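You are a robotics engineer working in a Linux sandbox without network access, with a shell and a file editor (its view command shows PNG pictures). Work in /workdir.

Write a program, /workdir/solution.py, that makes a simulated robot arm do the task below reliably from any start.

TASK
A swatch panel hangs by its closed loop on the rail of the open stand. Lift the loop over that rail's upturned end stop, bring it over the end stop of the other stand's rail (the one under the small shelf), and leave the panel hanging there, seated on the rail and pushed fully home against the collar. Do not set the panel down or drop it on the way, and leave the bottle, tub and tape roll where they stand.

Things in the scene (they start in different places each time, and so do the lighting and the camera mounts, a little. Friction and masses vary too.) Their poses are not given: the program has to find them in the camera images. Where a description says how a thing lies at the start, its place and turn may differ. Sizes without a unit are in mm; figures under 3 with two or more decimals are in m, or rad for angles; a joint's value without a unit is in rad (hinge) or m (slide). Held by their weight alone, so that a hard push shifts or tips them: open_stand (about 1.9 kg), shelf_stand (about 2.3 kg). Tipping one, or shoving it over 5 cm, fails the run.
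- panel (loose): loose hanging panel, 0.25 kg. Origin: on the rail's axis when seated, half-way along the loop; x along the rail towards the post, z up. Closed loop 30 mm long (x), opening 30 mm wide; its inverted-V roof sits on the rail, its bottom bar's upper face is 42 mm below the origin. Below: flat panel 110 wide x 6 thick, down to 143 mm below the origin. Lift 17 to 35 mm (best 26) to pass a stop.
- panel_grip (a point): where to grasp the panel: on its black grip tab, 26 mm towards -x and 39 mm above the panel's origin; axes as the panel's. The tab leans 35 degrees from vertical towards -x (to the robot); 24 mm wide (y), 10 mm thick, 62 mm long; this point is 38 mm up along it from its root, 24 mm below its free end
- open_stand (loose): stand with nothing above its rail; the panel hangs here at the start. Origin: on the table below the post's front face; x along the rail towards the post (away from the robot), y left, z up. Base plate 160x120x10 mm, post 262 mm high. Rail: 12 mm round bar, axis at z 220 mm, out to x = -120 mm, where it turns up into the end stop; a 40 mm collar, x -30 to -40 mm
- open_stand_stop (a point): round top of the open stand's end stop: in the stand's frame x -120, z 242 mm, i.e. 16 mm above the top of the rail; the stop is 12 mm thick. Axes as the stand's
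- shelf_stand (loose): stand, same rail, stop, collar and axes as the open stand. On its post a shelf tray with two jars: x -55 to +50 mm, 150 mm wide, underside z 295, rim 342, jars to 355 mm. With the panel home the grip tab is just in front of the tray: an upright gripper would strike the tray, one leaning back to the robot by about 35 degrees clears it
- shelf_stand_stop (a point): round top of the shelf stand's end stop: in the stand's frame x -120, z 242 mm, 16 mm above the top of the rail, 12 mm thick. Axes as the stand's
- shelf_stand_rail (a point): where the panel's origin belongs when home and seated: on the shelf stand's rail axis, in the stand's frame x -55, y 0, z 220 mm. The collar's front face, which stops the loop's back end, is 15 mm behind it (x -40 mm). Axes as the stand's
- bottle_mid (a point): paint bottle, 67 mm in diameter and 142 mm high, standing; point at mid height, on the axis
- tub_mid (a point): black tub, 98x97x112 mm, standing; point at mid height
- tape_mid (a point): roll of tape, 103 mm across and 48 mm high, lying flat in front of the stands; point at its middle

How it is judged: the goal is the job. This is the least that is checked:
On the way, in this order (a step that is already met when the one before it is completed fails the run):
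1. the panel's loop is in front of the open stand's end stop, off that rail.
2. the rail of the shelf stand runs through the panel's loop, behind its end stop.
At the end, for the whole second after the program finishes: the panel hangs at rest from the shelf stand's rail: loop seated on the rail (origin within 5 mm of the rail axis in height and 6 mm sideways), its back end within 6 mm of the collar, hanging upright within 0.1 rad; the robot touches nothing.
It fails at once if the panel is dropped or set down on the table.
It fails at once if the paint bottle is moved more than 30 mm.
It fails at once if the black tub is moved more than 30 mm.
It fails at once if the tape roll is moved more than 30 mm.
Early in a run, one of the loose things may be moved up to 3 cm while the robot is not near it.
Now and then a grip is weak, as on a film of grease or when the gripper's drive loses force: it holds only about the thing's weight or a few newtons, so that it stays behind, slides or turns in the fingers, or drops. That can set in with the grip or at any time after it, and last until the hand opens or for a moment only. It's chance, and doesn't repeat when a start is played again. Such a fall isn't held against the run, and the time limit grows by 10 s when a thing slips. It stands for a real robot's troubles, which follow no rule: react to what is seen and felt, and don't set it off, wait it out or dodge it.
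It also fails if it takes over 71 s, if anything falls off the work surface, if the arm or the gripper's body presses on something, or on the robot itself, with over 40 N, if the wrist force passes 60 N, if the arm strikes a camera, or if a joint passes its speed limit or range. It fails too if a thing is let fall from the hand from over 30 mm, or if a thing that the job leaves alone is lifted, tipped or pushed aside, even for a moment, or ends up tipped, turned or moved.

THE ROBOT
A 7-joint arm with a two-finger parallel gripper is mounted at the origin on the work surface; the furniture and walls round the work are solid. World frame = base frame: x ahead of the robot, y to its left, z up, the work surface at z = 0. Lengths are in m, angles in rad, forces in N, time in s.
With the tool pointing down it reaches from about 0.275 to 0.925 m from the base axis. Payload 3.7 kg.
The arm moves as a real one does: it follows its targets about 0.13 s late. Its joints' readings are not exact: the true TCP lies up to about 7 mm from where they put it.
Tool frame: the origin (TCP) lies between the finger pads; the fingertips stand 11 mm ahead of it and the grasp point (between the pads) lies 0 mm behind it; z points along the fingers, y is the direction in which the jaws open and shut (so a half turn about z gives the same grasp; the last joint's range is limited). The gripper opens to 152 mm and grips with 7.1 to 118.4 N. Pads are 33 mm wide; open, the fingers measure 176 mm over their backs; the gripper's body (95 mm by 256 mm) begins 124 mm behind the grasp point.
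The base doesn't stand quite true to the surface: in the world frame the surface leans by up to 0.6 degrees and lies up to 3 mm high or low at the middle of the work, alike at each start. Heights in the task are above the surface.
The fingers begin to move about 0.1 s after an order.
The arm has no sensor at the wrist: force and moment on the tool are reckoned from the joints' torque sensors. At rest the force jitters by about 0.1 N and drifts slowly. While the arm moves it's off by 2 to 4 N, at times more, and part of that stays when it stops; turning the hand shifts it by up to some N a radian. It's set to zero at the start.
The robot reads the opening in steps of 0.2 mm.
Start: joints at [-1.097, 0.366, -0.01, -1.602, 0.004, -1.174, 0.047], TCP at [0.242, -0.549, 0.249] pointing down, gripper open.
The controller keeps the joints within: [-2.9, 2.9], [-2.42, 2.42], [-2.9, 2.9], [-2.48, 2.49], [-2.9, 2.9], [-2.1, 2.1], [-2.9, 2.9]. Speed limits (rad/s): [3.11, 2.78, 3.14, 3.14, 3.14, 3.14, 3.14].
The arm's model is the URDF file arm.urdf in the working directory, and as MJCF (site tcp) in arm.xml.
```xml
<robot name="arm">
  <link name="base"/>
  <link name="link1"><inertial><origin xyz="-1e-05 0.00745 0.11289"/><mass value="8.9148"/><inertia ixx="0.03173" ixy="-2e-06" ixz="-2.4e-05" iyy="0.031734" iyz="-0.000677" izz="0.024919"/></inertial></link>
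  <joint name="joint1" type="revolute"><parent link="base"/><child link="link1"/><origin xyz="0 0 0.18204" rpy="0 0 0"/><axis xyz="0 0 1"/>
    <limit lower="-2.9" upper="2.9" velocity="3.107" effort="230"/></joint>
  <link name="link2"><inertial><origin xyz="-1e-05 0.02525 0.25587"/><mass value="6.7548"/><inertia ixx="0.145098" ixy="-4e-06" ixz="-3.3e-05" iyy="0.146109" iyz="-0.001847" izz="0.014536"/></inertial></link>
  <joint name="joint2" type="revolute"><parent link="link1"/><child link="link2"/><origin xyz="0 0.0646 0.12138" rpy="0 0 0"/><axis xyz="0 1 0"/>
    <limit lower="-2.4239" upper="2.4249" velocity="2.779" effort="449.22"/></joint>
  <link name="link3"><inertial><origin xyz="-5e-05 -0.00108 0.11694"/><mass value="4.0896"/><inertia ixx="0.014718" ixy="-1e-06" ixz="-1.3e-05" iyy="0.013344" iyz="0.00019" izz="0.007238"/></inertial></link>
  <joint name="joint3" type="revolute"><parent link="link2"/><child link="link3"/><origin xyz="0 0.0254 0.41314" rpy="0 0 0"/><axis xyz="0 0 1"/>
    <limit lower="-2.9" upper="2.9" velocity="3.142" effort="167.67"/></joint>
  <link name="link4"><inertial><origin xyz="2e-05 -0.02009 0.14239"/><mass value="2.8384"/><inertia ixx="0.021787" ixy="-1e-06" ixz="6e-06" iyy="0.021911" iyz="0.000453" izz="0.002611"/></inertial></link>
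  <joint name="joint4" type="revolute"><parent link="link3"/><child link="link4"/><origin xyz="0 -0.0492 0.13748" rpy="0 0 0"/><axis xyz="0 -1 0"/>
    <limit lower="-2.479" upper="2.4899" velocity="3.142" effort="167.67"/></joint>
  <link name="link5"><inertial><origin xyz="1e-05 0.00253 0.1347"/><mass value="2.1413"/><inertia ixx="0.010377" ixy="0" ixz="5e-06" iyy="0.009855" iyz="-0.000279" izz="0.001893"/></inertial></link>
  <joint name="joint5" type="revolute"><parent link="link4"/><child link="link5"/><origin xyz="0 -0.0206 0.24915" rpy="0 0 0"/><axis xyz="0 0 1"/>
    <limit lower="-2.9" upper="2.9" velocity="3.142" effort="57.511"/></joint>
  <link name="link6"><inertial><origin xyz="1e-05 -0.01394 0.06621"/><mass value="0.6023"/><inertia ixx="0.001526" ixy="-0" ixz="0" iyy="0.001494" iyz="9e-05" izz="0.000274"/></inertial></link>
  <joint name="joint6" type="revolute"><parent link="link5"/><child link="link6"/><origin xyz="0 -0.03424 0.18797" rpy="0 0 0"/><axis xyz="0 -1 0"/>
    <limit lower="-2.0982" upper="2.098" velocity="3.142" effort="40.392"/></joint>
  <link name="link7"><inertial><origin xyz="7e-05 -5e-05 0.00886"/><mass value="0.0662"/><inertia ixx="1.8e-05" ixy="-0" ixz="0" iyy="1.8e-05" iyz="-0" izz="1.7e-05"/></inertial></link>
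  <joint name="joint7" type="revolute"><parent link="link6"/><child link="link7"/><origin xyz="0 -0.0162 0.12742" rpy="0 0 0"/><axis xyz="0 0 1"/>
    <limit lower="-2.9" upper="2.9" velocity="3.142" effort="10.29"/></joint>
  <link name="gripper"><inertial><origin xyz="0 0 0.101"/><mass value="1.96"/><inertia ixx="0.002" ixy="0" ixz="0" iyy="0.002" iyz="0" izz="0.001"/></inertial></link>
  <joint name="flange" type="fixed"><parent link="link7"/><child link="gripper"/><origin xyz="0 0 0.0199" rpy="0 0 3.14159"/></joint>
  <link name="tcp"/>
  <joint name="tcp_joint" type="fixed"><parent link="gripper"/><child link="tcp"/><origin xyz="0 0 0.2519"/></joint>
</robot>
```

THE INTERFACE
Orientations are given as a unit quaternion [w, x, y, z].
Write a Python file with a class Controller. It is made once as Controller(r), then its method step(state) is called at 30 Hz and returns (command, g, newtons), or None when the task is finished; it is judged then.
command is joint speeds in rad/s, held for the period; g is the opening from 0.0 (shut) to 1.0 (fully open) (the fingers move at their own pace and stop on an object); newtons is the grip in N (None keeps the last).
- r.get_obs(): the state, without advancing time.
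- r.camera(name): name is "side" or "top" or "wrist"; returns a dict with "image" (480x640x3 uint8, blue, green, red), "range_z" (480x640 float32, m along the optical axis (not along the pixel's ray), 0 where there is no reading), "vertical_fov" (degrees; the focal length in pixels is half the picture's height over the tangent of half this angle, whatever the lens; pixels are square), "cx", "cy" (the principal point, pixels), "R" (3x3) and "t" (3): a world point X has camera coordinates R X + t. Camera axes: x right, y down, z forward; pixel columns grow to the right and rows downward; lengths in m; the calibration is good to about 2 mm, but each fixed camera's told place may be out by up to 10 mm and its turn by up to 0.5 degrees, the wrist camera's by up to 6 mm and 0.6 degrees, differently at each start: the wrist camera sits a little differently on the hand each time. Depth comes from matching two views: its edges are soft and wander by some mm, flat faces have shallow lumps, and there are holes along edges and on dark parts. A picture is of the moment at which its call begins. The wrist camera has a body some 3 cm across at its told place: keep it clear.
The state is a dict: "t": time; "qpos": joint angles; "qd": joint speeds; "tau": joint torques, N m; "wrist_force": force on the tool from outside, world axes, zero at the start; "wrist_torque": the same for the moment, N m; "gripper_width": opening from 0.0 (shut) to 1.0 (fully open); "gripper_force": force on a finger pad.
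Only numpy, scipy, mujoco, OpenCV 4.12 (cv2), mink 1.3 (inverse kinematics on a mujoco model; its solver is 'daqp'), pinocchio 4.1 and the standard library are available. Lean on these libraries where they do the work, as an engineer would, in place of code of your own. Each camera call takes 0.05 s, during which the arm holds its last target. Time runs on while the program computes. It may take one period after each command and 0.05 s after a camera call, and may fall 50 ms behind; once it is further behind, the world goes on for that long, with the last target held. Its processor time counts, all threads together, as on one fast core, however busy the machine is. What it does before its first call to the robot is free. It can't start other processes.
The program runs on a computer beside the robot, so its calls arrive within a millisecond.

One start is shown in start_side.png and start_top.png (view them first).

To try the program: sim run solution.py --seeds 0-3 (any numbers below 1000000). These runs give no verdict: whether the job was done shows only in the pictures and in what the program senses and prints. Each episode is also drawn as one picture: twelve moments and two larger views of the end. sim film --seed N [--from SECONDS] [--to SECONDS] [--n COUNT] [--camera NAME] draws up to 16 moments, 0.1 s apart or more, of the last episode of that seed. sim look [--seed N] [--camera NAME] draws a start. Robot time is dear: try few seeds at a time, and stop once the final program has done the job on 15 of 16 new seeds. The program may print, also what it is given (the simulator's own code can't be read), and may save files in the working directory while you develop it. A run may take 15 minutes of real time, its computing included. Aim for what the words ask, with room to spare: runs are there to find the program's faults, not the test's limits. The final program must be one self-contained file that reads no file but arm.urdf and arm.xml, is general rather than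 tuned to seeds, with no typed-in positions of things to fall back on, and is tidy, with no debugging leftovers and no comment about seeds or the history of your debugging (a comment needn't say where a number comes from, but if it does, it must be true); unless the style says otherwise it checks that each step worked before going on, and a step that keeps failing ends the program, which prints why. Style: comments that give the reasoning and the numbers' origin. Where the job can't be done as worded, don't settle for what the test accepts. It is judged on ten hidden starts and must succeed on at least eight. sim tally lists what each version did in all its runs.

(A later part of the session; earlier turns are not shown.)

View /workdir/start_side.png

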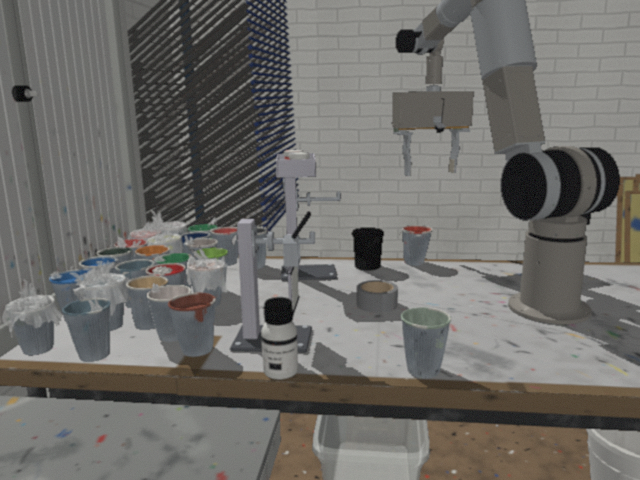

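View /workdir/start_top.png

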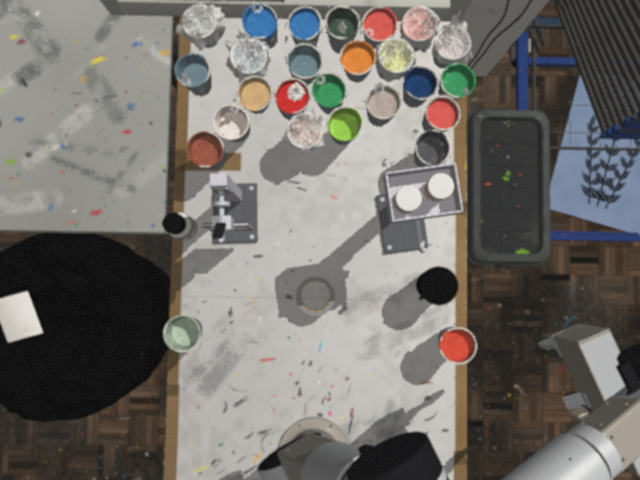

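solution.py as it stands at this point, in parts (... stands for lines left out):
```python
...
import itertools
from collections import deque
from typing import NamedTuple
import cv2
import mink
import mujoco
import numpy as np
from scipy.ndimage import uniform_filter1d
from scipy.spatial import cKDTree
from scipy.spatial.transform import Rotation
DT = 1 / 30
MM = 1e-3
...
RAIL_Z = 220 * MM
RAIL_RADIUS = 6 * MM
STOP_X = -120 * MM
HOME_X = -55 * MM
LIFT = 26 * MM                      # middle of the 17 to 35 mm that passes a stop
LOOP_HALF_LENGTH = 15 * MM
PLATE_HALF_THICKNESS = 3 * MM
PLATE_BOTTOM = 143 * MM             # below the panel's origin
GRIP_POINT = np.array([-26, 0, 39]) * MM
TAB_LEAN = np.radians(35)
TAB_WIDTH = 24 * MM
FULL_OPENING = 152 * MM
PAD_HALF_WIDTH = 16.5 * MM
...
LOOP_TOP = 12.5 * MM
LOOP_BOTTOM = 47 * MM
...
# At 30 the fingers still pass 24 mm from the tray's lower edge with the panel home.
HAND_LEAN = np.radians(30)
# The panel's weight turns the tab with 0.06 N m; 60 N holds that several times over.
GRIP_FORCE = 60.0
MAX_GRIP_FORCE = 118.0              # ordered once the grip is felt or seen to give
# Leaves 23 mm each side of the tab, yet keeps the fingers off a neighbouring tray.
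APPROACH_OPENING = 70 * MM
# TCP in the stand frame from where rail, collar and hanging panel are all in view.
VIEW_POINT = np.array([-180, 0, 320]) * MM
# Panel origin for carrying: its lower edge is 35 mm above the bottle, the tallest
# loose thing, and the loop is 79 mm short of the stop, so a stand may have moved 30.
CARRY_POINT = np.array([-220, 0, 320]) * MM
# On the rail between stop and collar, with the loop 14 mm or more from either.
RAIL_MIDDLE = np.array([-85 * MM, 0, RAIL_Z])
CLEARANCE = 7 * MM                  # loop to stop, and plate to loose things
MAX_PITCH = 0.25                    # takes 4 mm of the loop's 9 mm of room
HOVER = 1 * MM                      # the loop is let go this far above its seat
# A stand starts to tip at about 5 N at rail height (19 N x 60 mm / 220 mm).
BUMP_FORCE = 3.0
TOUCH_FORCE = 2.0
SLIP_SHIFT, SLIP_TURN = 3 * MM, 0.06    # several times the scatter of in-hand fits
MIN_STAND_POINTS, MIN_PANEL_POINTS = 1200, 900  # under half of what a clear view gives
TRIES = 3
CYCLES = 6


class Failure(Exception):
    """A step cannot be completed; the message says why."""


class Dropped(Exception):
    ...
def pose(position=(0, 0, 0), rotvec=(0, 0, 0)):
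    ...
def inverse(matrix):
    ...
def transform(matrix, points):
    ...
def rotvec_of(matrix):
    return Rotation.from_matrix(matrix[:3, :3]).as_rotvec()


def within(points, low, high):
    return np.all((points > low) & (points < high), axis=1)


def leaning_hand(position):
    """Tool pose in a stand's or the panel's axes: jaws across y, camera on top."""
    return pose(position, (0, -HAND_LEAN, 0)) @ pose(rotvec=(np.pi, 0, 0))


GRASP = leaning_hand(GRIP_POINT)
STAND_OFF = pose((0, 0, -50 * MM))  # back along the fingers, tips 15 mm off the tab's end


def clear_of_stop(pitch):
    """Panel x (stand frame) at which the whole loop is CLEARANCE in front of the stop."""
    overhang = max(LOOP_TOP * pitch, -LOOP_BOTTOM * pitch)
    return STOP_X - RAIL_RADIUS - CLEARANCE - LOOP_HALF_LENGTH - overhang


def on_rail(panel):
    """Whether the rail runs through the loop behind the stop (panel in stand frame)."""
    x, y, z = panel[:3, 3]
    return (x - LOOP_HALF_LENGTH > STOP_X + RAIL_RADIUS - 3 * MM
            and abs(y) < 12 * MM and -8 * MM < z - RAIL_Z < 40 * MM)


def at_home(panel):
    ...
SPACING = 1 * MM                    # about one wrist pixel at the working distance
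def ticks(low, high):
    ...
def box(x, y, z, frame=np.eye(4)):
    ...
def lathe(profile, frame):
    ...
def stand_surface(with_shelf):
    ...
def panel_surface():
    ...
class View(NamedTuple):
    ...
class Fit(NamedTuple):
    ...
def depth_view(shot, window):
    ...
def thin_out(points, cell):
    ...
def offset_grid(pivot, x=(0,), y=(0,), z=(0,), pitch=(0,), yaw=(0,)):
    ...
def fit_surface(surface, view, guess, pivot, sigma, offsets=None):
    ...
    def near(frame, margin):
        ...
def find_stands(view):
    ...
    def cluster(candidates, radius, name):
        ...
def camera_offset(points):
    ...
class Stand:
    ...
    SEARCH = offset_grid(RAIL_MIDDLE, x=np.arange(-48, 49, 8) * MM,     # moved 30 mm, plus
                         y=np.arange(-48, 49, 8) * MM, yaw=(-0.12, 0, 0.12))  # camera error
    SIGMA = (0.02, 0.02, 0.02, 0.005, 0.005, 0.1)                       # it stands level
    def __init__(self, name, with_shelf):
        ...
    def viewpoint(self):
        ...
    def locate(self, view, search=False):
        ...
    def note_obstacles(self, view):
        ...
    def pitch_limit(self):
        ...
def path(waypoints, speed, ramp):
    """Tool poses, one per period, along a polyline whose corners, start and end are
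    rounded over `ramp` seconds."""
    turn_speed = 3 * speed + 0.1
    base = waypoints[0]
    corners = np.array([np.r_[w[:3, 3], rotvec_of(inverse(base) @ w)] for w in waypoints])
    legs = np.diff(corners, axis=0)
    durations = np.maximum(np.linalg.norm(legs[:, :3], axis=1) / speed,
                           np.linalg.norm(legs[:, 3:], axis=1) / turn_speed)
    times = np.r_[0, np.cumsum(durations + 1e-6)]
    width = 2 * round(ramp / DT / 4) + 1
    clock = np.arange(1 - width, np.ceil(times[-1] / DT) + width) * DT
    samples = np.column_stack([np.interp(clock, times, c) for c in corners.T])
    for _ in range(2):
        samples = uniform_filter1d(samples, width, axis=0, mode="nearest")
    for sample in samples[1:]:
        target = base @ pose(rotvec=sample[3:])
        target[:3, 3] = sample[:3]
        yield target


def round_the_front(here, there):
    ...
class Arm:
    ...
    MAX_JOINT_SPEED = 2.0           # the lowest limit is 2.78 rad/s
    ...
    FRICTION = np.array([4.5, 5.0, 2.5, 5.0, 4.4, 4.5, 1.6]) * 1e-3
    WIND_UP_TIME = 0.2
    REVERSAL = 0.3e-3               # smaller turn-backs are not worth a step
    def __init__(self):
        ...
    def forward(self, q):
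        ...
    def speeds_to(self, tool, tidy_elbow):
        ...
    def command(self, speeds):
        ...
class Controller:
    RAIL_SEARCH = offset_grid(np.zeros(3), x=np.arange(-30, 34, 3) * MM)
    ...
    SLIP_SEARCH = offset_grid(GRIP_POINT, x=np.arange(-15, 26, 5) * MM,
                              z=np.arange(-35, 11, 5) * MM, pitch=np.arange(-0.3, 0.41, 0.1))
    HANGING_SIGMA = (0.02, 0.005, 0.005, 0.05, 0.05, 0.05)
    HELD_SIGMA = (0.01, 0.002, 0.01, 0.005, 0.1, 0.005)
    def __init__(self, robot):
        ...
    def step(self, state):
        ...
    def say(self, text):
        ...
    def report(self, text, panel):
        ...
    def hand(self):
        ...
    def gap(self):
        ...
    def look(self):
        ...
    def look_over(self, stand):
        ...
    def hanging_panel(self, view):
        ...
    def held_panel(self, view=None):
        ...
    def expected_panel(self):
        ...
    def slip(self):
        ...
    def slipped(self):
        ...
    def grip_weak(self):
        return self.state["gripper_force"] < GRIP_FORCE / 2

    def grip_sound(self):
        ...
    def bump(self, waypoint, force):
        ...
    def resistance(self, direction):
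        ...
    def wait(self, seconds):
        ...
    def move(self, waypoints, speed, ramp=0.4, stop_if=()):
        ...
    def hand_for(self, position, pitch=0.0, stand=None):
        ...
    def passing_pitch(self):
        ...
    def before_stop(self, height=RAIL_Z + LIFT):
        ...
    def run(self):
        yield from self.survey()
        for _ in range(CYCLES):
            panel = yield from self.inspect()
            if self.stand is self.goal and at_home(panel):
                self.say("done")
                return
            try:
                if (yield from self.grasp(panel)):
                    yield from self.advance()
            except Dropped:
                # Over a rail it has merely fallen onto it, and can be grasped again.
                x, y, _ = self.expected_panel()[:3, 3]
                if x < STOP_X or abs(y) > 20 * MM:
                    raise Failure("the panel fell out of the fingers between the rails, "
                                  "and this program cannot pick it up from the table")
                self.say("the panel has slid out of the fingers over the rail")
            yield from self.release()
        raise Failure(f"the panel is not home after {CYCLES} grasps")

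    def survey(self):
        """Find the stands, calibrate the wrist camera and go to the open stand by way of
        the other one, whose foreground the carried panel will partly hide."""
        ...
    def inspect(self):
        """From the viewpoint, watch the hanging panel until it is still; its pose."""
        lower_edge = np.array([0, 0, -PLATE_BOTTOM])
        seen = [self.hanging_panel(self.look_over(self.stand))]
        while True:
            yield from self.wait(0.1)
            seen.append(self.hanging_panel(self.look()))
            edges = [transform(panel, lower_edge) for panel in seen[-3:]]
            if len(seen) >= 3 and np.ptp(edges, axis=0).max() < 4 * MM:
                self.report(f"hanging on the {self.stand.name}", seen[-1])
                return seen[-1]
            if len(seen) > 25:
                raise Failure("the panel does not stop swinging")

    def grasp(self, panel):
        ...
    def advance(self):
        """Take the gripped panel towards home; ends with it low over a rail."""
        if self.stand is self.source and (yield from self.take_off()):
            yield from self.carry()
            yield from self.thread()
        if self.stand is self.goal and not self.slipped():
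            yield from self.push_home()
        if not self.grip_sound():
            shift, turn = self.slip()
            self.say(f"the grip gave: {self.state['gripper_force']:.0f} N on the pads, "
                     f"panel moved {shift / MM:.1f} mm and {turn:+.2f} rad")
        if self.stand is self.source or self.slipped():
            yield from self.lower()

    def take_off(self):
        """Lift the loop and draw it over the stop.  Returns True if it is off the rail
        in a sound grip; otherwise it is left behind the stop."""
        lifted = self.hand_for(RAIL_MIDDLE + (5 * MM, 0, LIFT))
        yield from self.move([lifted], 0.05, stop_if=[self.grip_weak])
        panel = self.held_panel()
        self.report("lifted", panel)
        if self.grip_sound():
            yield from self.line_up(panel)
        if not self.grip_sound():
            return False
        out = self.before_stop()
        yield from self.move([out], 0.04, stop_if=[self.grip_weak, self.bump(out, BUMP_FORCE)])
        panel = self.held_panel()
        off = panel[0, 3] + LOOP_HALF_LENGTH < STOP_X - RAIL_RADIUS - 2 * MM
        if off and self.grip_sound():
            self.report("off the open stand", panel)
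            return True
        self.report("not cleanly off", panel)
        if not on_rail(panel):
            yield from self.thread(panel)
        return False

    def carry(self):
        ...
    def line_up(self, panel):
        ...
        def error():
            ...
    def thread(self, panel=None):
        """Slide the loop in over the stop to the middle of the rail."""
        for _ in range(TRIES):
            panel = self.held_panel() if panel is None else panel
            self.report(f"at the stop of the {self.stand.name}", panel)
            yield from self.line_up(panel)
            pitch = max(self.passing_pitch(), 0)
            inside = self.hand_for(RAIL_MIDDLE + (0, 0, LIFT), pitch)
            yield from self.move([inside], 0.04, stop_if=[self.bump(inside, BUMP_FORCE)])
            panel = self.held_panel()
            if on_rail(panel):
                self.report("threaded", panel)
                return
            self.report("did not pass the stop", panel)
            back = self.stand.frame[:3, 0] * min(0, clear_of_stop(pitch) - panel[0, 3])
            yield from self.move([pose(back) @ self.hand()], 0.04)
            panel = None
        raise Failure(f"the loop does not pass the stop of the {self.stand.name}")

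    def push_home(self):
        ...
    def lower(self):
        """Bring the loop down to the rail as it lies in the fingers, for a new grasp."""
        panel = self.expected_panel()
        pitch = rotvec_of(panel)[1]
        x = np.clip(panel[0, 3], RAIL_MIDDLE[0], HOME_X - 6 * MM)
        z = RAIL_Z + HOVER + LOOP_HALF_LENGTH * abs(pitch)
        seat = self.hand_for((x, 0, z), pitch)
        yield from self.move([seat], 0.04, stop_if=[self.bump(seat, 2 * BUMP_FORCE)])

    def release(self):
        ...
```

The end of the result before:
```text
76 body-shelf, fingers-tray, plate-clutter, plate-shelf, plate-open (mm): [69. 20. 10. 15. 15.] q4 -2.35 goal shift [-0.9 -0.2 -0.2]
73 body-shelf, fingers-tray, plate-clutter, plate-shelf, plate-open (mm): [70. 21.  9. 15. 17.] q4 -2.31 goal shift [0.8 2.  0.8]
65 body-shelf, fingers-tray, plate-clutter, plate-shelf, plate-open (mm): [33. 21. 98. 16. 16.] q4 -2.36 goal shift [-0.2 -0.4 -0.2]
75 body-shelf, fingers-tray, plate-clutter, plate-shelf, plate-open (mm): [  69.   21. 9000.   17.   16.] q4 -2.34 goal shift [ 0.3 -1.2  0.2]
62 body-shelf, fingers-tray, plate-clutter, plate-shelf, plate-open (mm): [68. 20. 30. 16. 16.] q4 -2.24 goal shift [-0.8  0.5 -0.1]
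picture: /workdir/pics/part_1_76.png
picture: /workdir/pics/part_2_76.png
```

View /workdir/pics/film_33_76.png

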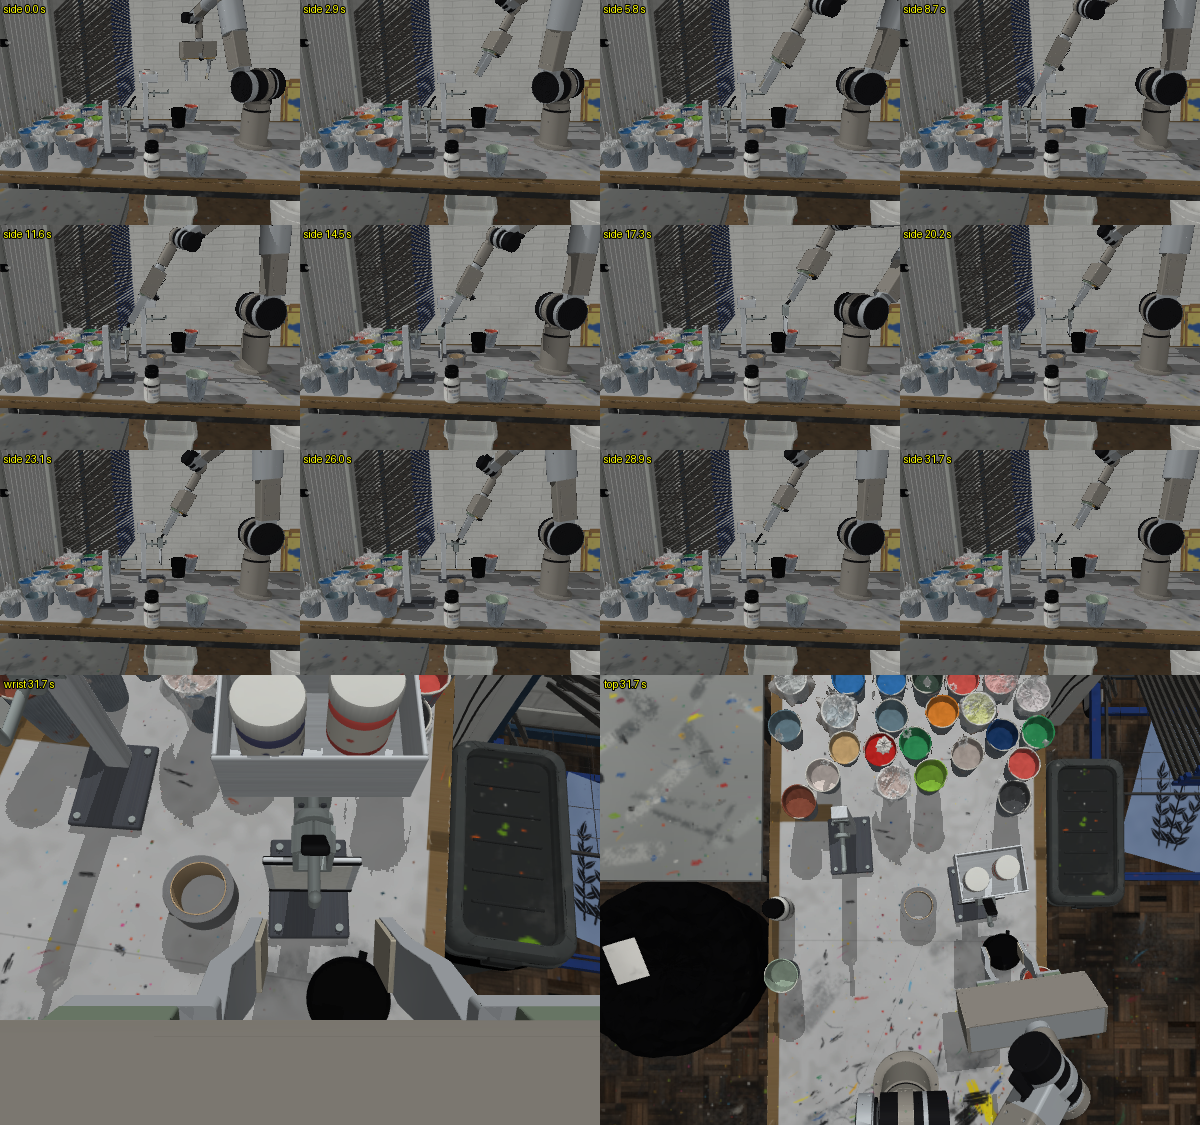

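```bash
cd /workdir; python - <<'E'
s=open('solution.py').read()
def rep(a,b):
    global s
    assert s.count(a)==1,(a,s.count(a)); s=s.replace(a,b)
rep('''# TCP in the stand frame from where rail, collar and hanging panel are all in view.
VIEW_POINT = np.array([-180, 0, 320]) * MM''','''# TCP in the stand frame from where rail, collar and hanging panel are in view, and the
# fingers do not hide the strip before the stop through which the plate has to pass.
VIEW_POINT = np.array([-225, 0, 325]) * MM''')
rep('''        return self.state["gripper_force"] < GRIP_FORCE / 2''','''        """A sound grip reads the ordered force to within a newton or so."""
        return self.state["gripper_force"] < 0.75 * GRIP_FORCE''')
rep('''            yield from self.carry()
            yield from self.thread()
''','''            yield from self.carry()
        if self.stand is self.goal and not on_rail(self.expected_panel()):
            yield from self.thread()
''')
rep('''cannot pick it up from the table")''','''cannot pick it up from the table") from None''')
rep('''    def on_rail''' if False else '''    x, y, z = panel[:3, 3]
    return (x''','''    x, y, z = panel[:3, 3]
    # The loop's play round the rail, plus 2 to 4 mm for the fit's error.
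    return (x''')
rep('''    turn_speed = 3 * speed + 0.1
''','''    turn_speed = 3 * speed + 0.1    # rad/s: slow moves also turn slowly
''')
rep('''        lifted = self.hand_for(RAIL_MIDDLE + (5 * MM, 0, LIFT))''','''        # Lift towards the rail's middle, away from whichever end the loop hangs near.
        lifted = self.hand_for(RAIL_MIDDLE + (5 * MM, 0, LIFT))''')
rep('''            pitch = max(self.passing_pitch(), 0)
''','''            pitch = max(self.passing_pitch(), 0)    # no obstacle is behind the stop
''')
rep('''            edges = [transform(panel, lower_edge) for panel in seen[-3:]]
''','''            # Three looks span most of a swing; 4 mm allows for the scatter of the fits.
            edges = [transform(panel, lower_edge) for panel in seen[-3:]]
''')
rep('''        z = RAIL_Z + HOVER + LOOP''','''        # A pitched loop meets the rail with one end of its roof first.
        z = RAIL_Z + HOVER + LOOP''')
rep('''TRIES = 3
CYCLES = 6''','''TRIES = 3                           # of one step
CYCLES = 5                          # grasps; each extra one takes about 10 of the 71 s''')
rep('''        for _ in range(CYCLES):
            panel = yield from self.inspect()
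            if self.stand is self.goal and at_home(panel):
                self.say("done")
                return
            try:''','''        panel = yield from self.inspect()
        for _ in range(CYCLES):
            try:''')
rep('''            yield from self.release()
        raise''','''            yield from self.release()
            panel = yield from self.inspect()
            if self.stand is self.goal and at_home(panel):
                self.say("done")
                return
        raise''')
open('solution.py','w').write(s)
E
sed -n '/^class Controller/,$p' solution.py; awk 'length>100' solution.py; python - <<'E'
import os; os.chdir('/workdir')
from solution import *
a=Arm(); q0=np.array([-1.097,0.366,-0.01,-1.602,0.004,-1.174,0.047]); rng=np.random.default_rng(0); W=[]
for k in range(60):
    ys=rng.uniform(-.28,.26,2)
    while abs(ys[0]-ys[1])<.15: ys=rng.uniform(-.28,.26,2)
    S,G=[pose((rng.choice([.54,.56,.6,.73]),y,0),(0,0,rng.uniform(-.22,.22))) for y in ys]
    a.target=q0.copy(); h=a.forward(q0); v=G@leaning_hand(VIEW_POINT); P=lambda F,p:F@pose(p)@GRASP; off=(clear_of_stop(0),0,.246); up=(off[0],0,.32)
    e=sp=0; Q=[]
    for wp,s_,r in (([pose((0,0,.16))@h,pose((-.03,0,.08))@v,v],.35,.8),(round_the_front(v,S@leaning_hand(VIEW_POINT)),.25,.6),([P(S,RAIL_MIDDLE),P(S,off)],.12,.4),([P(S,up)]+round_the_front(P(S,CARRY_POINT),P(G,CARRY_POINT)),.2,.5),([P(G,up),P(G,off),P(G,RAIL_MIDDLE)],.12,.4)):
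        for t in path([a.forward(a.target)]+wp,s_,r):
            d=a.speeds_to(t,s_>.15); a.command(d); sp=max(sp,abs(d).max()); e=max(e,np.linalg.norm(a.forward(a.target)[:3,3]-t[:3,3])); Q.append(a.target)
    W.append(np.r_[e*1e3,sp,np.abs(Q).max(0)])
print('worst err mm, speed, |q|',np.max(W,0).round(2))
E
```

```text
class Controller:
    RAIL_SEARCH = offset_grid(np.zeros(3), x=np.arange(-30, 34, 3) * MM)
    # The pads leave the tab free to slide and turn only in their own plane.
    SLIP_SEARCH = offset_grid(GRIP_POINT, x=np.arange(-15, 26, 5) * MM,
                              z=np.arange(-35, 11, 5) * MM, pitch=np.arange(-0.3, 0.41, 0.1))
    HANGING_SIGMA = (0.02, 0.005, 0.005, 0.05, 0.05, 0.05)
    HELD_SIGMA = (0.01, 0.002, 0.01, 0.005, 0.1, 0.005)

    def __init__(self, robot):
        self.arm = Arm()
        self.panel_surface = panel_surface()
        self.source = Stand("open stand", with_shelf=False)
        self.goal = Stand("shelf stand", with_shelf=True)
        self.stand = self.source    # the stand that the panel is on or next to
        self.robot = robot
        self.state = None
        self.forces = deque(maxlen=15)
        self.opening = FULL_OPENING
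        self.camera_shift = None
        self.held = None            # the panel's pose in the tool frame, while gripped
        self.as_grasped = None      # the first fit of it after the fingers closed
        self.job = self.run()

    def step(self, state):
        self.state = state
        self.forces.append(np.array(state["wrist_force"]))
        if self.arm.target is None:
            self.arm.target = np.array(state["qpos"])
        try:
            speeds = next(self.job)
        except StopIteration:
            return None
        except Failure as failure:
            self.say(f"giving up: {failure}")
            return None
        giving = self.as_grasped is not None and not self.grip_sound()
        force = MAX_GRIP_FORCE if giving else GRIP_FORCE
        return self.arm.command(speeds), self.opening / FULL_OPENING, force

    def say(self, text):
        print(f"{self.state['t']:5.1f} s  {text}")

    def report(self, text, panel):
        x, y, z = (panel[:3, 3] - (HOME_X, 0, RAIL_Z)) / MM
        roll, pitch, _ = rotvec_of(panel)
        self.say(f"{text}: {-x:.1f} mm from the collar, {y:+.1f} sideways, {z:+.1f} up, "
                 f"roll {roll:+.2f}, pitch {pitch:+.2f}")

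    # ---- sensing

    def hand(self):
        return self.arm.forward(self.state["qpos"])

    def gap(self):
        return self.state["gripper_width"] * FULL_OPENING

    def look(self):
        """Wrist view of what stands on the table, without the robot's own fingers."""
        view, hand = depth_view(self.robot.camera("wrist"), window=5), self.hand()
        shift = hand[:3, :3] @ self.camera_shift
        points = view.points[within(view.points, (0, -0.6, 0.06), (1.0, 0.6, 0.45))] + shift
        x, y, z = transform(inverse(hand), points).T
        # The fingers, padded by some mm for depth smear, and everything behind the pads.
        finger = (np.abs(x) < 22 * MM) & (np.abs(y) > self.gap() / 2 - 1.5 * MM) & (z < 18 * MM)
        return View(points[~finger & (z > -40 * MM)], view.eye + shift)

    def look_over(self, stand):
        """Look at a stand that may have been moved, and at what is in front of it."""
        view = self.look()
        stand.locate(view, search=True)
        stand.note_obstacles(view)
        return view

    def hanging_panel(self, view):
        """The free panel's pose in the frame of the stand it hangs on."""
        fit = fit_surface(self.panel_surface, view, self.stand.frame @ pose(RAIL_MIDDLE),
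                          np.zeros(3), self.HANGING_SIGMA, self.RAIL_SEARCH)
        if fit.support < MIN_PANEL_POINTS:
            raise Failure(f"the panel is not hanging on the {self.stand.name}")
        return inverse(self.stand.frame) @ fit.pose

    def held_panel(self, view=None):
        """Refit the stand and the gripped panel; the panel's pose in the stand frame."""
        if view is None:
            view = self.look()
            self.stand.locate(view)
        hand = self.hand()
        arguments = self.panel_surface, view, hand @ self.held, GRIP_POINT, self.HELD_SIGMA
        fit = fit_surface(*arguments)
        if self.as_grasped is None or fit.support < 0.85 * self.as_grasped.support:
            fit = max(fit, fit_surface(*arguments, self.SLIP_SEARCH), key=lambda f: f.support)
        if fit.support < MIN_PANEL_POINTS:
            raise Dropped
        self.held = inverse(hand) @ fit.pose
        if self.as_grasped is None:
            self.as_grasped = Fit(self.held, fit.support)
        return inverse(self.stand.frame) @ fit.pose

    def expected_panel(self):
        """The gripped panel's pose in the stand frame, going by its last fit."""
        return inverse(self.stand.frame) @ self.hand() @ self.held

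    def slip(self):
        """How far the loop has shifted, and the panel pitched, since it was grasped."""
        change = inverse(self.as_grasped.pose) @ self.held
        return np.linalg.norm(change[:3, 3]), rotvec_of(change)[1]

    def slipped(self):
        shift, turn = self.slip()
        return shift > SLIP_SHIFT or abs(turn) > SLIP_TURN

    def grip_weak(self):
        """A sound grip reads the ordered force to within a newton or so."""
        return self.state["gripper_force"] < 0.75 * GRIP_FORCE

    def grip_sound(self):
        return not (self.grip_weak() or self.slipped())

    def bump(self, waypoint, force):
        """A test for `move`: has the way to a tool pose met more than `force`?"""
        direction = waypoint[:3, 3] - self.hand()[:3, 3]
        direction /= np.linalg.norm(direction) + 1e-9
        return lambda: self.resistance(direction) > force

    def resistance(self, direction):
        """Rise of the force against a motion over the last third of a second.  The
        reading's offset wanders by several N, so only such quick rises mean contact."""
        forces = np.array(self.forces) @ direction
        return np.median(forces[:-5]) - forces[-3:].mean()

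    # ---- moving

    def wait(self, seconds):
        for _ in range(round(seconds / DT)):
            yield np.zeros(7)

    def move(self, waypoints, speed, ramp=0.4, stop_if=()):
        """Follow tool poses and settle; stop short once any test in `stop_if` is true."""
        for tool in path([self.arm.forward(self.arm.target), *waypoints], speed, ramp):
            if self.held is not None and self.gap() < TAB_WIDTH / 3:
                raise Dropped
            if any(test() for test in stop_if):
                # The target runs ahead of the arm: bring it back so as not to push on.
                yield from self.move([self.hand()], 0.1, ramp=0.1)
                return
            yield self.arm.speeds_to(tool, tidy_elbow=speed > 0.15)
        yield from self.wait(0.35)  # the arm's lag of 0.13 s dies out

    def hand_for(self, position, pitch=0.0, stand=None):
        """Tool pose that puts the gripped panel at a place in a stand's frame."""
        return (stand or self.stand).frame @ pose(position, (0, pitch, 0)) @ inverse(self.held)

    def passing_pitch(self):
        """Pitch of the panel in front of the stop.  One that has turned in the fingers is
        left so if there is room, as a weak grip would only let it turn again."""
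        turn = self.slip()[1] if self.slipped() else 0.0
        return np.clip(turn, -MAX_PITCH, self.stand.pitch_limit())

    def before_stop(self, height=RAIL_Z + LIFT):
        """Tool pose with the loop in front of the stop.  Higher ones lie in the plate's
        own plane, so that it rises and sinks in the slot between stop and obstacles."""
        pitch = self.passing_pitch()
        x = clear_of_stop(pitch) + min(pitch, 0) * (height - RAIL_Z - LIFT)
        return self.hand_for((x, 0, height), pitch)

    # ---- steps

    def run(self):
        yield from self.survey()
        panel = yield from self.inspect()
        for _ in range(CYCLES):
            try:
                if (yield from self.grasp(panel)):
                    yield from self.advance()
            except Dropped:
                # Over a rail it has merely fallen onto it, and can be grasped again.
                x, y, _ = self.expected_panel()[:3, 3]
                if x < STOP_X or abs(y) > 20 * MM:
                    raise Failure("the panel fell out of the fingers between the rails, "
                                  "and this program cannot pick it up from the table") from None
                self.say("the panel has slid out of the fingers over the rail")
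            yield from self.release()
            panel = yield from self.inspect()
            if self.stand is self.goal and at_home(panel):
                self.say("done")
                return
        raise Failure(f"the panel is not home after {CYCLES} grasps")

    def survey(self):
        """Find the stands, calibrate the wrist camera and go to the open stand by way of
        the other one, whose foreground the carried panel will partly hide."""
        top = depth_view(self.robot.camera("top"), window=1)
        self.source.frame, self.goal.frame = find_stands(top)
        hand = self.hand()
        fingers = depth_view(self.robot.camera("wrist"), window=3)
        self.camera_shift = camera_offset(transform(inverse(hand), fingers.points))
        self.opening = APPROACH_OPENING
        # Cross at a height of 0.4 m, above the jars on the shelf (355 mm).
        viewpoint = self.goal.viewpoint()
        yield from self.move([pose((0, 0, 0.16)) @ hand, pose((-0.03, 0, 0.08)) @ viewpoint,
                              viewpoint], 0.35, ramp=0.8)
        self.look_over(self.goal)
        yield from self.move(round_the_front(viewpoint, self.source.viewpoint()), 0.25, ramp=0.6)

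    def inspect(self):
        """From the viewpoint, watch the hanging panel until it is still; its pose."""
        lower_edge = np.array([0, 0, -PLATE_BOTTOM])
        seen = [self.hanging_panel(self.look_over(self.stand))]
        while True:
            yield from self.wait(0.1)
            seen.append(self.hanging_panel(self.look()))
            # Three looks span most of a swing; 4 mm allows for the scatter of the fits.
            edges = [transform(panel, lower_edge) for panel in seen[-3:]]
            if len(seen) >= 3 and np.ptp(edges, axis=0).max() < 4 * MM:
                self.report(f"hanging on the {self.stand.name}", seen[-1])
                return seen[-1]
            if len(seen) > 25:
                raise Failure("the panel does not stop swinging")

    def grasp(self, panel):
        """Close on the tab.  Returns whether it is between the fingers."""
        # Stop short and look again: the view is closer, and things may have moved.
        for _ in range(TRIES):
            aim = self.stand.frame @ panel
            yield from self.move([aim @ GRASP @ STAND_OFF], 0.12)
            panel = self.hanging_panel(self.look_over(self.stand))
            if np.linalg.norm((self.stand.frame @ panel - aim)[:3, 3]) < 6 * MM:
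                break
        else:
            raise Failure("the panel does not stay put for the grasp")
        aim = self.stand.frame @ panel
        grip = aim @ GRASP
        yield from self.move([grip], 0.07, stop_if=[self.bump(grip, 2 * BUMP_FORCE)])
        self.opening = 0.0
        yield from self.wait(0.7)
        if abs(self.gap() - TAB_WIDTH) > 4 * MM:
            self.say(f"missed the tab: the fingers are {self.gap() / MM:.1f} mm apart")
            return False
        self.held = inverse(self.hand()) @ aim
        self.report("grasped", self.held_panel())
        return True

    def advance(self):
        """Take the gripped panel towards home; ends with it low over a rail."""
        if self.stand is self.source and (yield from self.take_off()):
            yield from self.carry()
        if self.stand is self.goal and not on_rail(self.expected_panel()):
            yield from self.thread()
        if self.stand is self.goal and not self.slipped():
            yield from self.push_home()
        if not self.grip_sound():
            shift, turn = self.slip()
            self.say(f"the grip gave: {self.state['gripper_force']:.0f} N on the pads, "
                     f"panel moved {shift / MM:.1f} mm and {turn:+.2f} rad")
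        if self.stand is self.source or self.slipped():
            yield from self.lower()

    def take_off(self):
        """Lift the loop and draw it over the stop.  Returns True if it is off the rail
        in a sound grip; otherwise it is left behind the stop."""
        # Lift towards the rail's middle, away from whichever end the loop hangs near.
        lifted = self.hand_for(RAIL_MIDDLE + (5 * MM, 0, LIFT))
        yield from self.move([lifted], 0.05, stop_if=[self.grip_weak])
        panel = self.held_panel()
        self.report("lifted", panel)
        if self.grip_sound():
            yield from self.line_up(panel)
        if not self.grip_sound():
            return False
        out = self.before_stop()
        yield from self.move([out], 0.04, stop_if=[self.grip_weak, self.bump(out, BUMP_FORCE)])
        panel = self.held_panel()
        off = panel[0, 3] + LOOP_HALF_LENGTH < STOP_X - RAIL_RADIUS - 2 * MM
        if off and self.grip_sound():
            self.report("off the open stand", panel)
            return True
        self.report("not cleanly off", panel)
        if not on_rail(panel):
            yield from self.thread(panel)
        return False

    def carry(self):
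        """Go round in front of both stands and come down before the shelf stand's stop."""
        across = round_the_front(self.hand_for(CARRY_POINT),
                                 self.hand_for(CARRY_POINT, stand=self.goal))
        yield from self.move([self.before_stop(CARRY_POINT[2]), *across], 0.2, ramp=0.5)
        self.stand = self.goal
        self.held_panel(self.look_over(self.goal))
        yield from self.move([self.before_stop(CARRY_POINT[2]), self.before_stop()], 0.12)

    def line_up(self, panel):
        """Centre the loop's opening on the stop without moving along the rail."""
        def error():
            return np.abs(panel[1:3, 3] - (0, RAIL_Z + LIFT)).max()

        # Lifting again and again with a weak grip would only draw the fingers off the tab.
        for _ in range(TRIES if self.grip_sound() else 1):
            if error() < 2.5 * MM:
                return
            pitch = np.clip(rotvec_of(panel)[1], -MAX_PITCH, MAX_PITCH)
            yield from self.move([self.hand_for((panel[0, 3], 0, RAIL_Z + LIFT), pitch)], 0.05)
            panel = self.held_panel()
        # 6 mm still passes.  A slipping panel's best chance is to go on regardless.
        if self.grip_sound() and error() > 6 * MM:
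            raise Failure(f"cannot line the loop up with the stop of the {self.stand.name}")

    def thread(self, panel=None):
        """Slide the loop in over the stop to the middle of the rail."""
        for _ in range(TRIES):
            panel = self.held_panel() if panel is None else panel
            self.report(f"at the stop of the {self.stand.name}", panel)
            yield from self.line_up(panel)
            pitch = max(self.passing_pitch(), 0)    # no obstacle is behind the stop
            inside = self.hand_for(RAIL_MIDDLE + (0, 0, LIFT), pitch)
            yield from self.move([inside], 0.04, stop_if=[self.bump(inside, BUMP_FORCE)])
            panel = self.held_panel()
            if on_rail(panel):
                self.report("threaded", panel)
                return
            self.report("did not pass the stop", panel)
            back = self.stand.frame[:3, 0] * min(0, clear_of_stop(pitch) - panel[0, 3])
            yield from self.move([pose(back) @ self.hand()], 0.04)
            panel = None
        raise Failure(f"the loop does not pass the stop of the {self.stand.name}")

    def push_home(self):
        """Run the loop just above the rail until its back end meets the collar."""
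        x = min(self.expected_panel()[0, 3], HOME_X - 6 * MM)
        # Sink first: the lifted fingers would come close to the tray.
        yield from self.move([self.hand_for((x, 0, RAIL_Z + 5 * MM)),
                              self.hand_for((HOME_X - 6 * MM, 0, RAIL_Z + 2 * MM))], 0.04)
        panel = self.held_panel()
        for _ in range(TRIES):
            if self.slipped():
                return
            # Aim half a millimetre into the collar; the force ends the push sooner.
            home = self.hand_for((HOME_X + 0.5 * MM, 0, RAIL_Z + HOVER))
            yield from self.move([home], 0.008, stop_if=[self.bump(home, TOUCH_FORCE)])
            panel = self.held_panel()
            if panel[0, 3] > HOME_X - 1.5 * MM:
                break
        self.report("pushed home", panel)

    def lower(self):
        """Bring the loop down to the rail as it lies in the fingers, for a new grasp."""
        panel = self.expected_panel()
        pitch = rotvec_of(panel)[1]
        x = np.clip(panel[0, 3], RAIL_MIDDLE[0], HOME_X - 6 * MM)
        # A pitched loop meets the rail with one end of its roof first.
        z = RAIL_Z + HOVER + LOOP_HALF_LENGTH * abs(pitch)
        seat = self.hand_for((x, 0, z), pitch)
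        yield from self.move([seat], 0.04, stop_if=[self.bump(seat, 2 * BUMP_FORCE)])

    def release(self):
        """Open, draw back along the fingers and return to the viewpoint."""
        self.held = self.as_grasped = None
        self.opening = APPROACH_OPENING
        yield from self.wait(0.6)
        if self.gap() < APPROACH_OPENING - 10 * MM:
            raise Failure("the fingers do not open")
        yield from self.move([self.hand() @ STAND_OFF, self.stand.viewpoint()], 0.1)
worst err mm, speed, |q| [1.12 2.   2.06 1.57 1.3  2.45 1.64 2.03 1.6 ]
```

```bash
cd /workdir; cat > dev/t6.py <<'E'
import os,sys; os.chdir('/workdir'); sys.path.insert(0,'/workdir')
from solution import *
import solution
np.set_printoptions(precision=2,suppress=True,linewidth=170)
a=Arm(); q0=np.array([-1.097,0.366,-0.01,-1.602,0.004,-1.174,0.047]); rng=np.random.default_rng(0); W=[]
exec(sys.argv[1] if len(sys.argv)>1 else '')
for k in range(70):
    ys=rng.uniform(-.28,.26,2)
    while abs(ys[0]-ys[1])<.15: ys=rng.uniform(-.28,.26,2)
    par=[(rng.choice([.53,.56,.6,.73]),y,rng.uniform(-.22,.22)) for y in ys]
    S,G=[pose((x,y,0),(0,0,w)) for x,y,w in par]
    a.target=q0.copy(); h=a.forward(q0); v=G@leaning_hand(VIEW_POINT); P=lambda F,p:F@pose(p)@GRASP; off=(clear_of_stop(0),0,.246); up=(off[0],0,CARRY_POINT[2])
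    e=sp=0; Q=[]; bad=[]
    for i,(wp,s_,r) in enumerate((([pose((0,0,.16))@h,pose((-.03,0,.08))@v,v],.35,.8),(round_the_front(v,S@leaning_hand(VIEW_POINT)),.25,.6),([P(S,RAIL_MIDDLE),P(S,off)],.12,.4),([P(S,up)]+round_the_front(P(S,CARRY_POINT),P(G,CARRY_POINT)),.2,.5),([P(G,up),P(G,off),P(G,RAIL_MIDDLE)],.12,.4))):
        n=len(Q); s1=0
        for t in path([a.forward(a.target)]+wp,s_,r):
            d=a.speeds_to(t,s_>.15); a.command(d); s1=max(s1,abs(d).max()); e=max(e,np.linalg.norm(a.forward(a.target)[:3,3]-t[:3,3])); Q.append(a.target)
        sp=max(sp,s1); m=np.abs(Q[n:]).max(0)
        if s1>1.8 or m[2]>.5 or m[1]>1: bad.append((i,round(s1,1),m))
    W.append(np.r_[e*1e3,sp,np.abs(Q).max(0)])
    if bad: print(np.array(par).ravel(),'err',round(e*1e3,1),bad[0])
print('worst err mm, speed, |q|',np.max(W,0).round(2))
E
python dev/t6.py
```

```text
[ 0.56  0.06 -0.21  0.53 -0.13  0.14] err 0.0 (1, np.float64(1.4), array([0.93, 0.89, 0.76, 2.4 , 0.54, 1.08, 1.28]))
[0.73 0.21 0.02 0.6  0.05 0.19] err 0.0 (1, np.float64(1.8), array([0.49, 0.48, 0.41, 2.35, 0.45, 0.8 , 0.98]))
[ 0.56  0.16 -0.21  0.73 -0.28  0.1 ] err 0.0 (1, np.float64(1.6), array([1.01, 0.67, 0.79, 2.39, 0.55, 1.04, 1.38]))
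[ 0.53 -0.19 -0.09  0.6   0.19 -0.03] err 0.0 (1, np.float64(0.9), array([0.88, 0.68, 0.51, 2.42, 0.48, 0.99, 1.31]))
[ 0.6   0.2  -0.18  0.6  -0.16  0.15] err 0.0 (1, np.float64(1.8), array([0.8 , 0.53, 0.55, 2.37, 0.52, 0.97, 1.47]))
[ 0.73 -0.23  0.08  0.56  0.03 -0.13] err 0.0 (1, np.float64(1.8), array([0.55, 0.57, 0.41, 2.4 , 0.48, 0.94, 1.15]))
[ 0.6   0.23  0.06  0.53 -0.08  0.19] err 0.0 (1, np.float64(1.1), array([0.83, 0.8 , 0.87, 2.39, 0.51, 1.07, 1.22]))
[ 0.53 -0.04 -0.03  0.56  0.24  0.05] err 0.0 (0, np.float64(0.9), array([1.1 , 0.65, 0.52, 2.34, 0.39, 1.44, 1.14]))
[ 0.6  -0.06  0.19  0.6   0.12 -0.17] err 0.2 (1, np.float64(2.0), array([0.62, 0.45, 0.39, 2.35, 0.48, 0.88, 1.25]))
[ 0.53  0.24  0.21  0.73 -0.27  0.2 ] err 0.0 (1, np.float64(1.0), array([1.12, 0.77, 0.66, 2.38, 0.57, 1.15, 1.58]))
[ 0.56 -0.2   0.14  0.73  0.25 -0.01] err 0.0 (1, np.float64(1.2), array([1.  , 0.59, 0.93, 2.38, 0.56, 0.93, 1.37]))
[ 0.53 -0.15 -0.1   0.73  0.15  0.02] err 0.0 (2, np.float64(0.4), array([0.42, 0.62, 0.61, 2.34, 0.35, 0.9 , 0.25]))
[ 0.6  -0.04  0.1   0.53  0.22  0.05] err 0.0 (0, np.float64(0.8), array([1.1 , 0.74, 0.63, 2.38, 0.22, 1.44, 1.  ]))
[ 0.56 -0.26  0.11  0.53  0.11  0.01] err 0.0 (4, np.float64(0.4), array([0.98, 0.97, 0.95, 2.43, 0.89, 1.26, 0.53]))
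[ 0.56  0.22 -0.19  0.73 -0.24 -0.07] err 0.0 (1, np.float64(1.6), array([0.76, 0.64, 0.66, 2.4 , 0.51, 1.01, 1.59]))
[ 0.53  0.2  -0.09  0.53 -0.16  0.04] err 0.0 (1, np.float64(1.1), array([0.89, 1.05, 0.87, 2.4 , 0.71, 1.16, 1.13]))
[ 0.73 -0.06  0.2   0.6   0.16 -0.06] err 0.0 (1, np.float64(1.8), array([0.62, 0.46, 0.39, 2.35, 0.45, 0.84, 1.13]))
[ 0.56 -0.21 -0.05  0.53  0.19 -0.03] err 0.0 (0, np.float64(0.8), array([1.1 , 0.74, 0.63, 2.38, 0.23, 1.44, 1.07]))
[ 0.53  0.26  0.17  0.53 -0.11  0.14] err 0.0 (1, np.float64(1.0), array([0.86, 0.77, 0.75, 2.39, 0.5 , 1.06, 1.2 ]))
[ 0.6  -0.18  0.03  0.53  0.08  0.04] err 0.2 (4, np.float64(2.0), array([0.73, 0.83, 0.8 , 2.45, 0.65, 1.11, 0.42]))
[ 0.6   0.24  0.11  0.56 -0.24 -0.14] err 0.0 (1, np.float64(1.2), array([0.8 , 0.63, 0.55, 2.39, 0.41, 0.88, 0.87]))
[ 0.6  -0.24 -0.    0.6   0.19 -0.15] err 0.0 (1, np.float64(1.9), array([0.82, 0.46, 0.49, 2.35, 0.55, 0.94, 1.43]))
[ 0.53  0.08 -0.02  0.6  -0.11  0.  ] err 0.0 (2, np.float64(1.7), array([0.74, 0.76, 0.84, 2.45, 0.64, 0.88, 0.33]))
[ 0.53  0.15 -0.13  0.6  -0.23  0.14] err 0.0 (1, np.float64(1.2), array([1.05, 1.05, 0.79, 2.39, 0.69, 1.17, 1.43]))
[ 0.6  -0.02  0.2   0.53  0.25  0.13] err 0.0 (0, np.float64(0.8), array([1.1 , 0.73, 0.61, 2.37, 0.19, 1.44, 0.9 ]))
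[ 0.53 -0.24 -0.08  0.56  0.17  0.22] err 0.0 (4, np.float64(0.4), array([0.27, 0.69, 0.64, 2.41, 0.36, 0.98, 0.22]))
[ 0.56 -0.21  0.14  0.6   0.22  0.17] err 0.0 (1, np.float64(1.8), array([0.6 , 0.55, 0.58, 2.38, 0.49, 1.01, 1.31]))
[ 0.53  0.03  0.03  0.6  -0.26  0.14] err 0.0 (2, np.float64(1.3), array([0.7 , 0.75, 0.6 , 2.45, 0.58, 0.99, 0.53]))
[ 0.73 -0.07  0.04  0.56  0.13 -0.16] err 0.0 (3, np.float64(1.4), array([0.46, 0.66, 0.5 , 2.34, 0.31, 1.02, 1.17]))
[ 0.73 -0.02  0.09  0.53  0.21 -0.08] err 0.0 (0, np.float64(1.0), array([1.1 , 0.71, 0.65, 2.35, 0.39, 1.44, 1.35]))
[ 0.56  0.11  0.01  0.56 -0.24 -0.03] err 0.0 (1, np.float64(1.2), array([0.92, 0.66, 0.5 , 2.39, 0.49, 0.96, 1.12]))
[ 0.56  0.23  0.14  0.73 -0.19 -0.05] err 0.0 (3, np.float64(0.8), array([0.72, 0.64, 0.5 , 2.4 , 0.34, 0.98, 0.91]))
[ 0.53  0.23 -0.08  0.53 -0.23  0.22] err 0.0 (1, np.float64(1.1), array([1.15, 1.3 , 0.81, 2.39, 0.93, 1.5 , 1.59]))
[ 0.56 -0.14  0.04  0.53  0.17  0.2 ] err 0.0 (4, np.float64(0.4), array([0.2 , 0.75, 0.61, 2.44, 0.32, 1.01, 0.13]))
[ 0.56  0.13 -0.04  0.6  -0.22  0.05] err 0.0 (1, np.float64(1.3), array([0.9 , 0.67, 0.6 , 2.39, 0.51, 0.98, 1.19]))
worst err mm, speed, |q| [0.21 2.   2.06 1.57 1.3  2.45 1.64 2.05 1.64]
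```

```bash
cd /workdir; python - <<'E'
import glob,pickle
from solution import *
X=[]
for f in glob.glob('dev/data/r_*.pkl'):
    for F in find_stands(depth_view(pickle.load(open(f,'rb'))['shots'][0][1],1)): X.append((*F[:2,3],rotvec_of(F)[2]))
X=np.array(X); print(len(X),X.min(0),X.max(0),np.sort(X[:,0])[:6])
s=open('solution.py').read()
def rep(a,b):
    global s
    assert s.count(a)==1,(a,s.count(a)); s=s.replace(a,b)
rep('''# fingers do not hide the strip before the stop through which the plate has to pass.
VIEW_POINT = np.array([-225, 0, 325]) * MM''','''# fingers do not hide the strip before the stop through which the plate has to pass.
# The small lean keeps the wrist away from the base axis, where joint 1 would whirl.
VIEW_POINT = np.array([-190, 0, 325]) * MM
VIEW_LEAN = np.radians(20)''')
rep("the loop is 79 mm short of the stop, so a stand may have moved 30.\nCARRY_POINT = np.array([-220,","the loop is 49 mm short of the stop, so a stand may have moved 30.\nCARRY_POINT = np.array([-190,")
rep("def leaning_hand(position):","def leaning_hand(position, lean):")
rep("(0, -HAND_LEAN, 0))","(0, -lean, 0))")
rep("leaning_hand(GRIP_POINT)","leaning_hand(GRIP_POINT, HAND_LEAN)")
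rep("leaning_hand(VIEW_POINT)","leaning_hand(VIEW_POINT, VIEW_LEAN)")
rep('''    RAIL_SEARCH = offset''','''    # The loop can hang anywhere between stop and collar.
    RAIL_SEARCH = offset''')
rep('''    HANGING_SIGMA = ''','''    # A hanging panel is centred by its roof; a held one is aligned by the pads.
    HANGING_SIGMA = ''')
rep('''        if self.as_grasped is None or fit.support''','''        # Fewer points on the model than at the grasp suggest a slip beyond the ICP's reach.
        if self.as_grasped is None or fit.support''')
open('solution.py','w').write(s)
E
sed -i 's/leaning_hand(VIEW_POINT)/leaning_hand(VIEW_POINT,VIEW_LEAN)/g' dev/t6.py; python dev/t6.py
```

```text
42 [ 0.56054783 -0.28643707 -0.15761873] [0.71670365 0.26212025 0.41251437] [0.56054783 0.56320351 0.57572319 0.5970498  0.59715879 0.60571659]
[ 0.56  0.06 -0.21  0.53 -0.13  0.14] err 0.0 (3, np.float64(1.1), array([0.71, 0.66, 0.63, 2.42, 0.48, 1.06, 1.21]))
[ 0.56  0.16 -0.21  0.73 -0.28  0.1 ] err 0.4 (3, np.float64(2.0), array([0.92, 0.56, 0.75, 2.33, 0.6 , 1.07, 1.51]))
[ 0.53 -0.19 -0.09  0.6   0.19 -0.03] err 0.0 (3, np.float64(1.1), array([0.5 , 0.68, 0.53, 2.33, 0.37, 0.96, 1.03]))
[ 0.73 -0.23  0.08  0.56  0.03 -0.13] err 0.6 (4, np.float64(2.0), array([0.17, 0.61, 0.48, 2.45, 0.26, 0.9 , 0.66]))
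[ 0.6   0.23  0.06  0.53 -0.08  0.19] err 0.0 (3, np.float64(0.8), array([0.96, 0.69, 0.55, 2.32, 0.54, 1.04, 1.19]))
[ 0.53  0.24  0.21  0.73 -0.27  0.2 ] err 0.1 (3, np.float64(1.1), array([1.89, 1.44, 1.03, 2.42, 1.36, 2.07, 0.85]))
[ 0.56 -0.2   0.14  0.73  0.25 -0.01] err 0.0 (3, np.float64(1.3), array([0.81, 0.63, 0.57, 2.31, 0.55, 1.08, 1.28]))
[ 0.56 -0.26  0.11  0.53  0.11  0.01] err 0.0 (3, np.float64(0.8), array([1.03, 0.78, 0.52, 2.31, 0.58, 1.15, 1.39]))
[ 0.56  0.22 -0.19  0.73 -0.24 -0.07] err 0.0 (3, np.float64(1.3), array([1.05, 0.56, 0.61, 2.3 , 0.64, 1.1 , 1.62]))
[ 0.53  0.2  -0.09  0.53 -0.16  0.04] err 0.0 (3, np.float64(0.8), array([1.  , 0.73, 0.57, 2.37, 0.57, 1.09, 1.45]))
[ 0.56 -0.21 -0.05  0.53  0.19 -0.03] err 0.0 (3, np.float64(1.0), array([0.68, 0.72, 0.64, 2.33, 0.39, 1.  , 0.87]))
[ 0.53  0.26  0.17  0.53 -0.11  0.14] err 0.0 (3, np.float64(0.7), array([0.89, 0.66, 0.55, 2.4 , 0.46, 1.  , 1.06]))
[ 0.6  -0.18  0.03  0.53  0.08  0.04] err 5.8 (4, np.float64(2.0), array([0.73, 0.71, 0.8 , 2.45, 0.65, 0.97, 0.42]))
[ 0.53  0.08 -0.02  0.6  -0.11  0.  ] err 0.0 (2, np.float64(1.9), array([0.75, 0.41, 0.24, 2.45, 0.53, 0.97, 1.04]))
[ 0.53  0.15 -0.13  0.6  -0.23  0.14] err 0.0 (3, np.float64(0.9), array([1.37, 1.13, 0.79, 2.42, 0.95, 1.58, 1.35]))
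[ 0.53  0.03  0.03  0.6  -0.26  0.14] err 4.7 (3, np.float64(2.0), array([0.52, 0.64, 1.21, 2.45, 0.61, 1.12, 1.37]))
[ 0.53  0.23 -0.08  0.53 -0.23  0.22] err 0.0 (3, np.float64(0.8), array([1.3 , 1.26, 0.67, 2.35, 0.88, 1.72, 1.49]))
[ 0.56  0.13 -0.04  0.6  -0.22  0.05] err 0.0 (3, np.float64(1.5), array([0.66, 0.56, 0.55, 2.42, 0.44, 0.96, 1.02]))
worst err mm, speed, |q| [5.75 2.   2.07 1.61 1.21 2.45 1.64 2.07 1.62]
```

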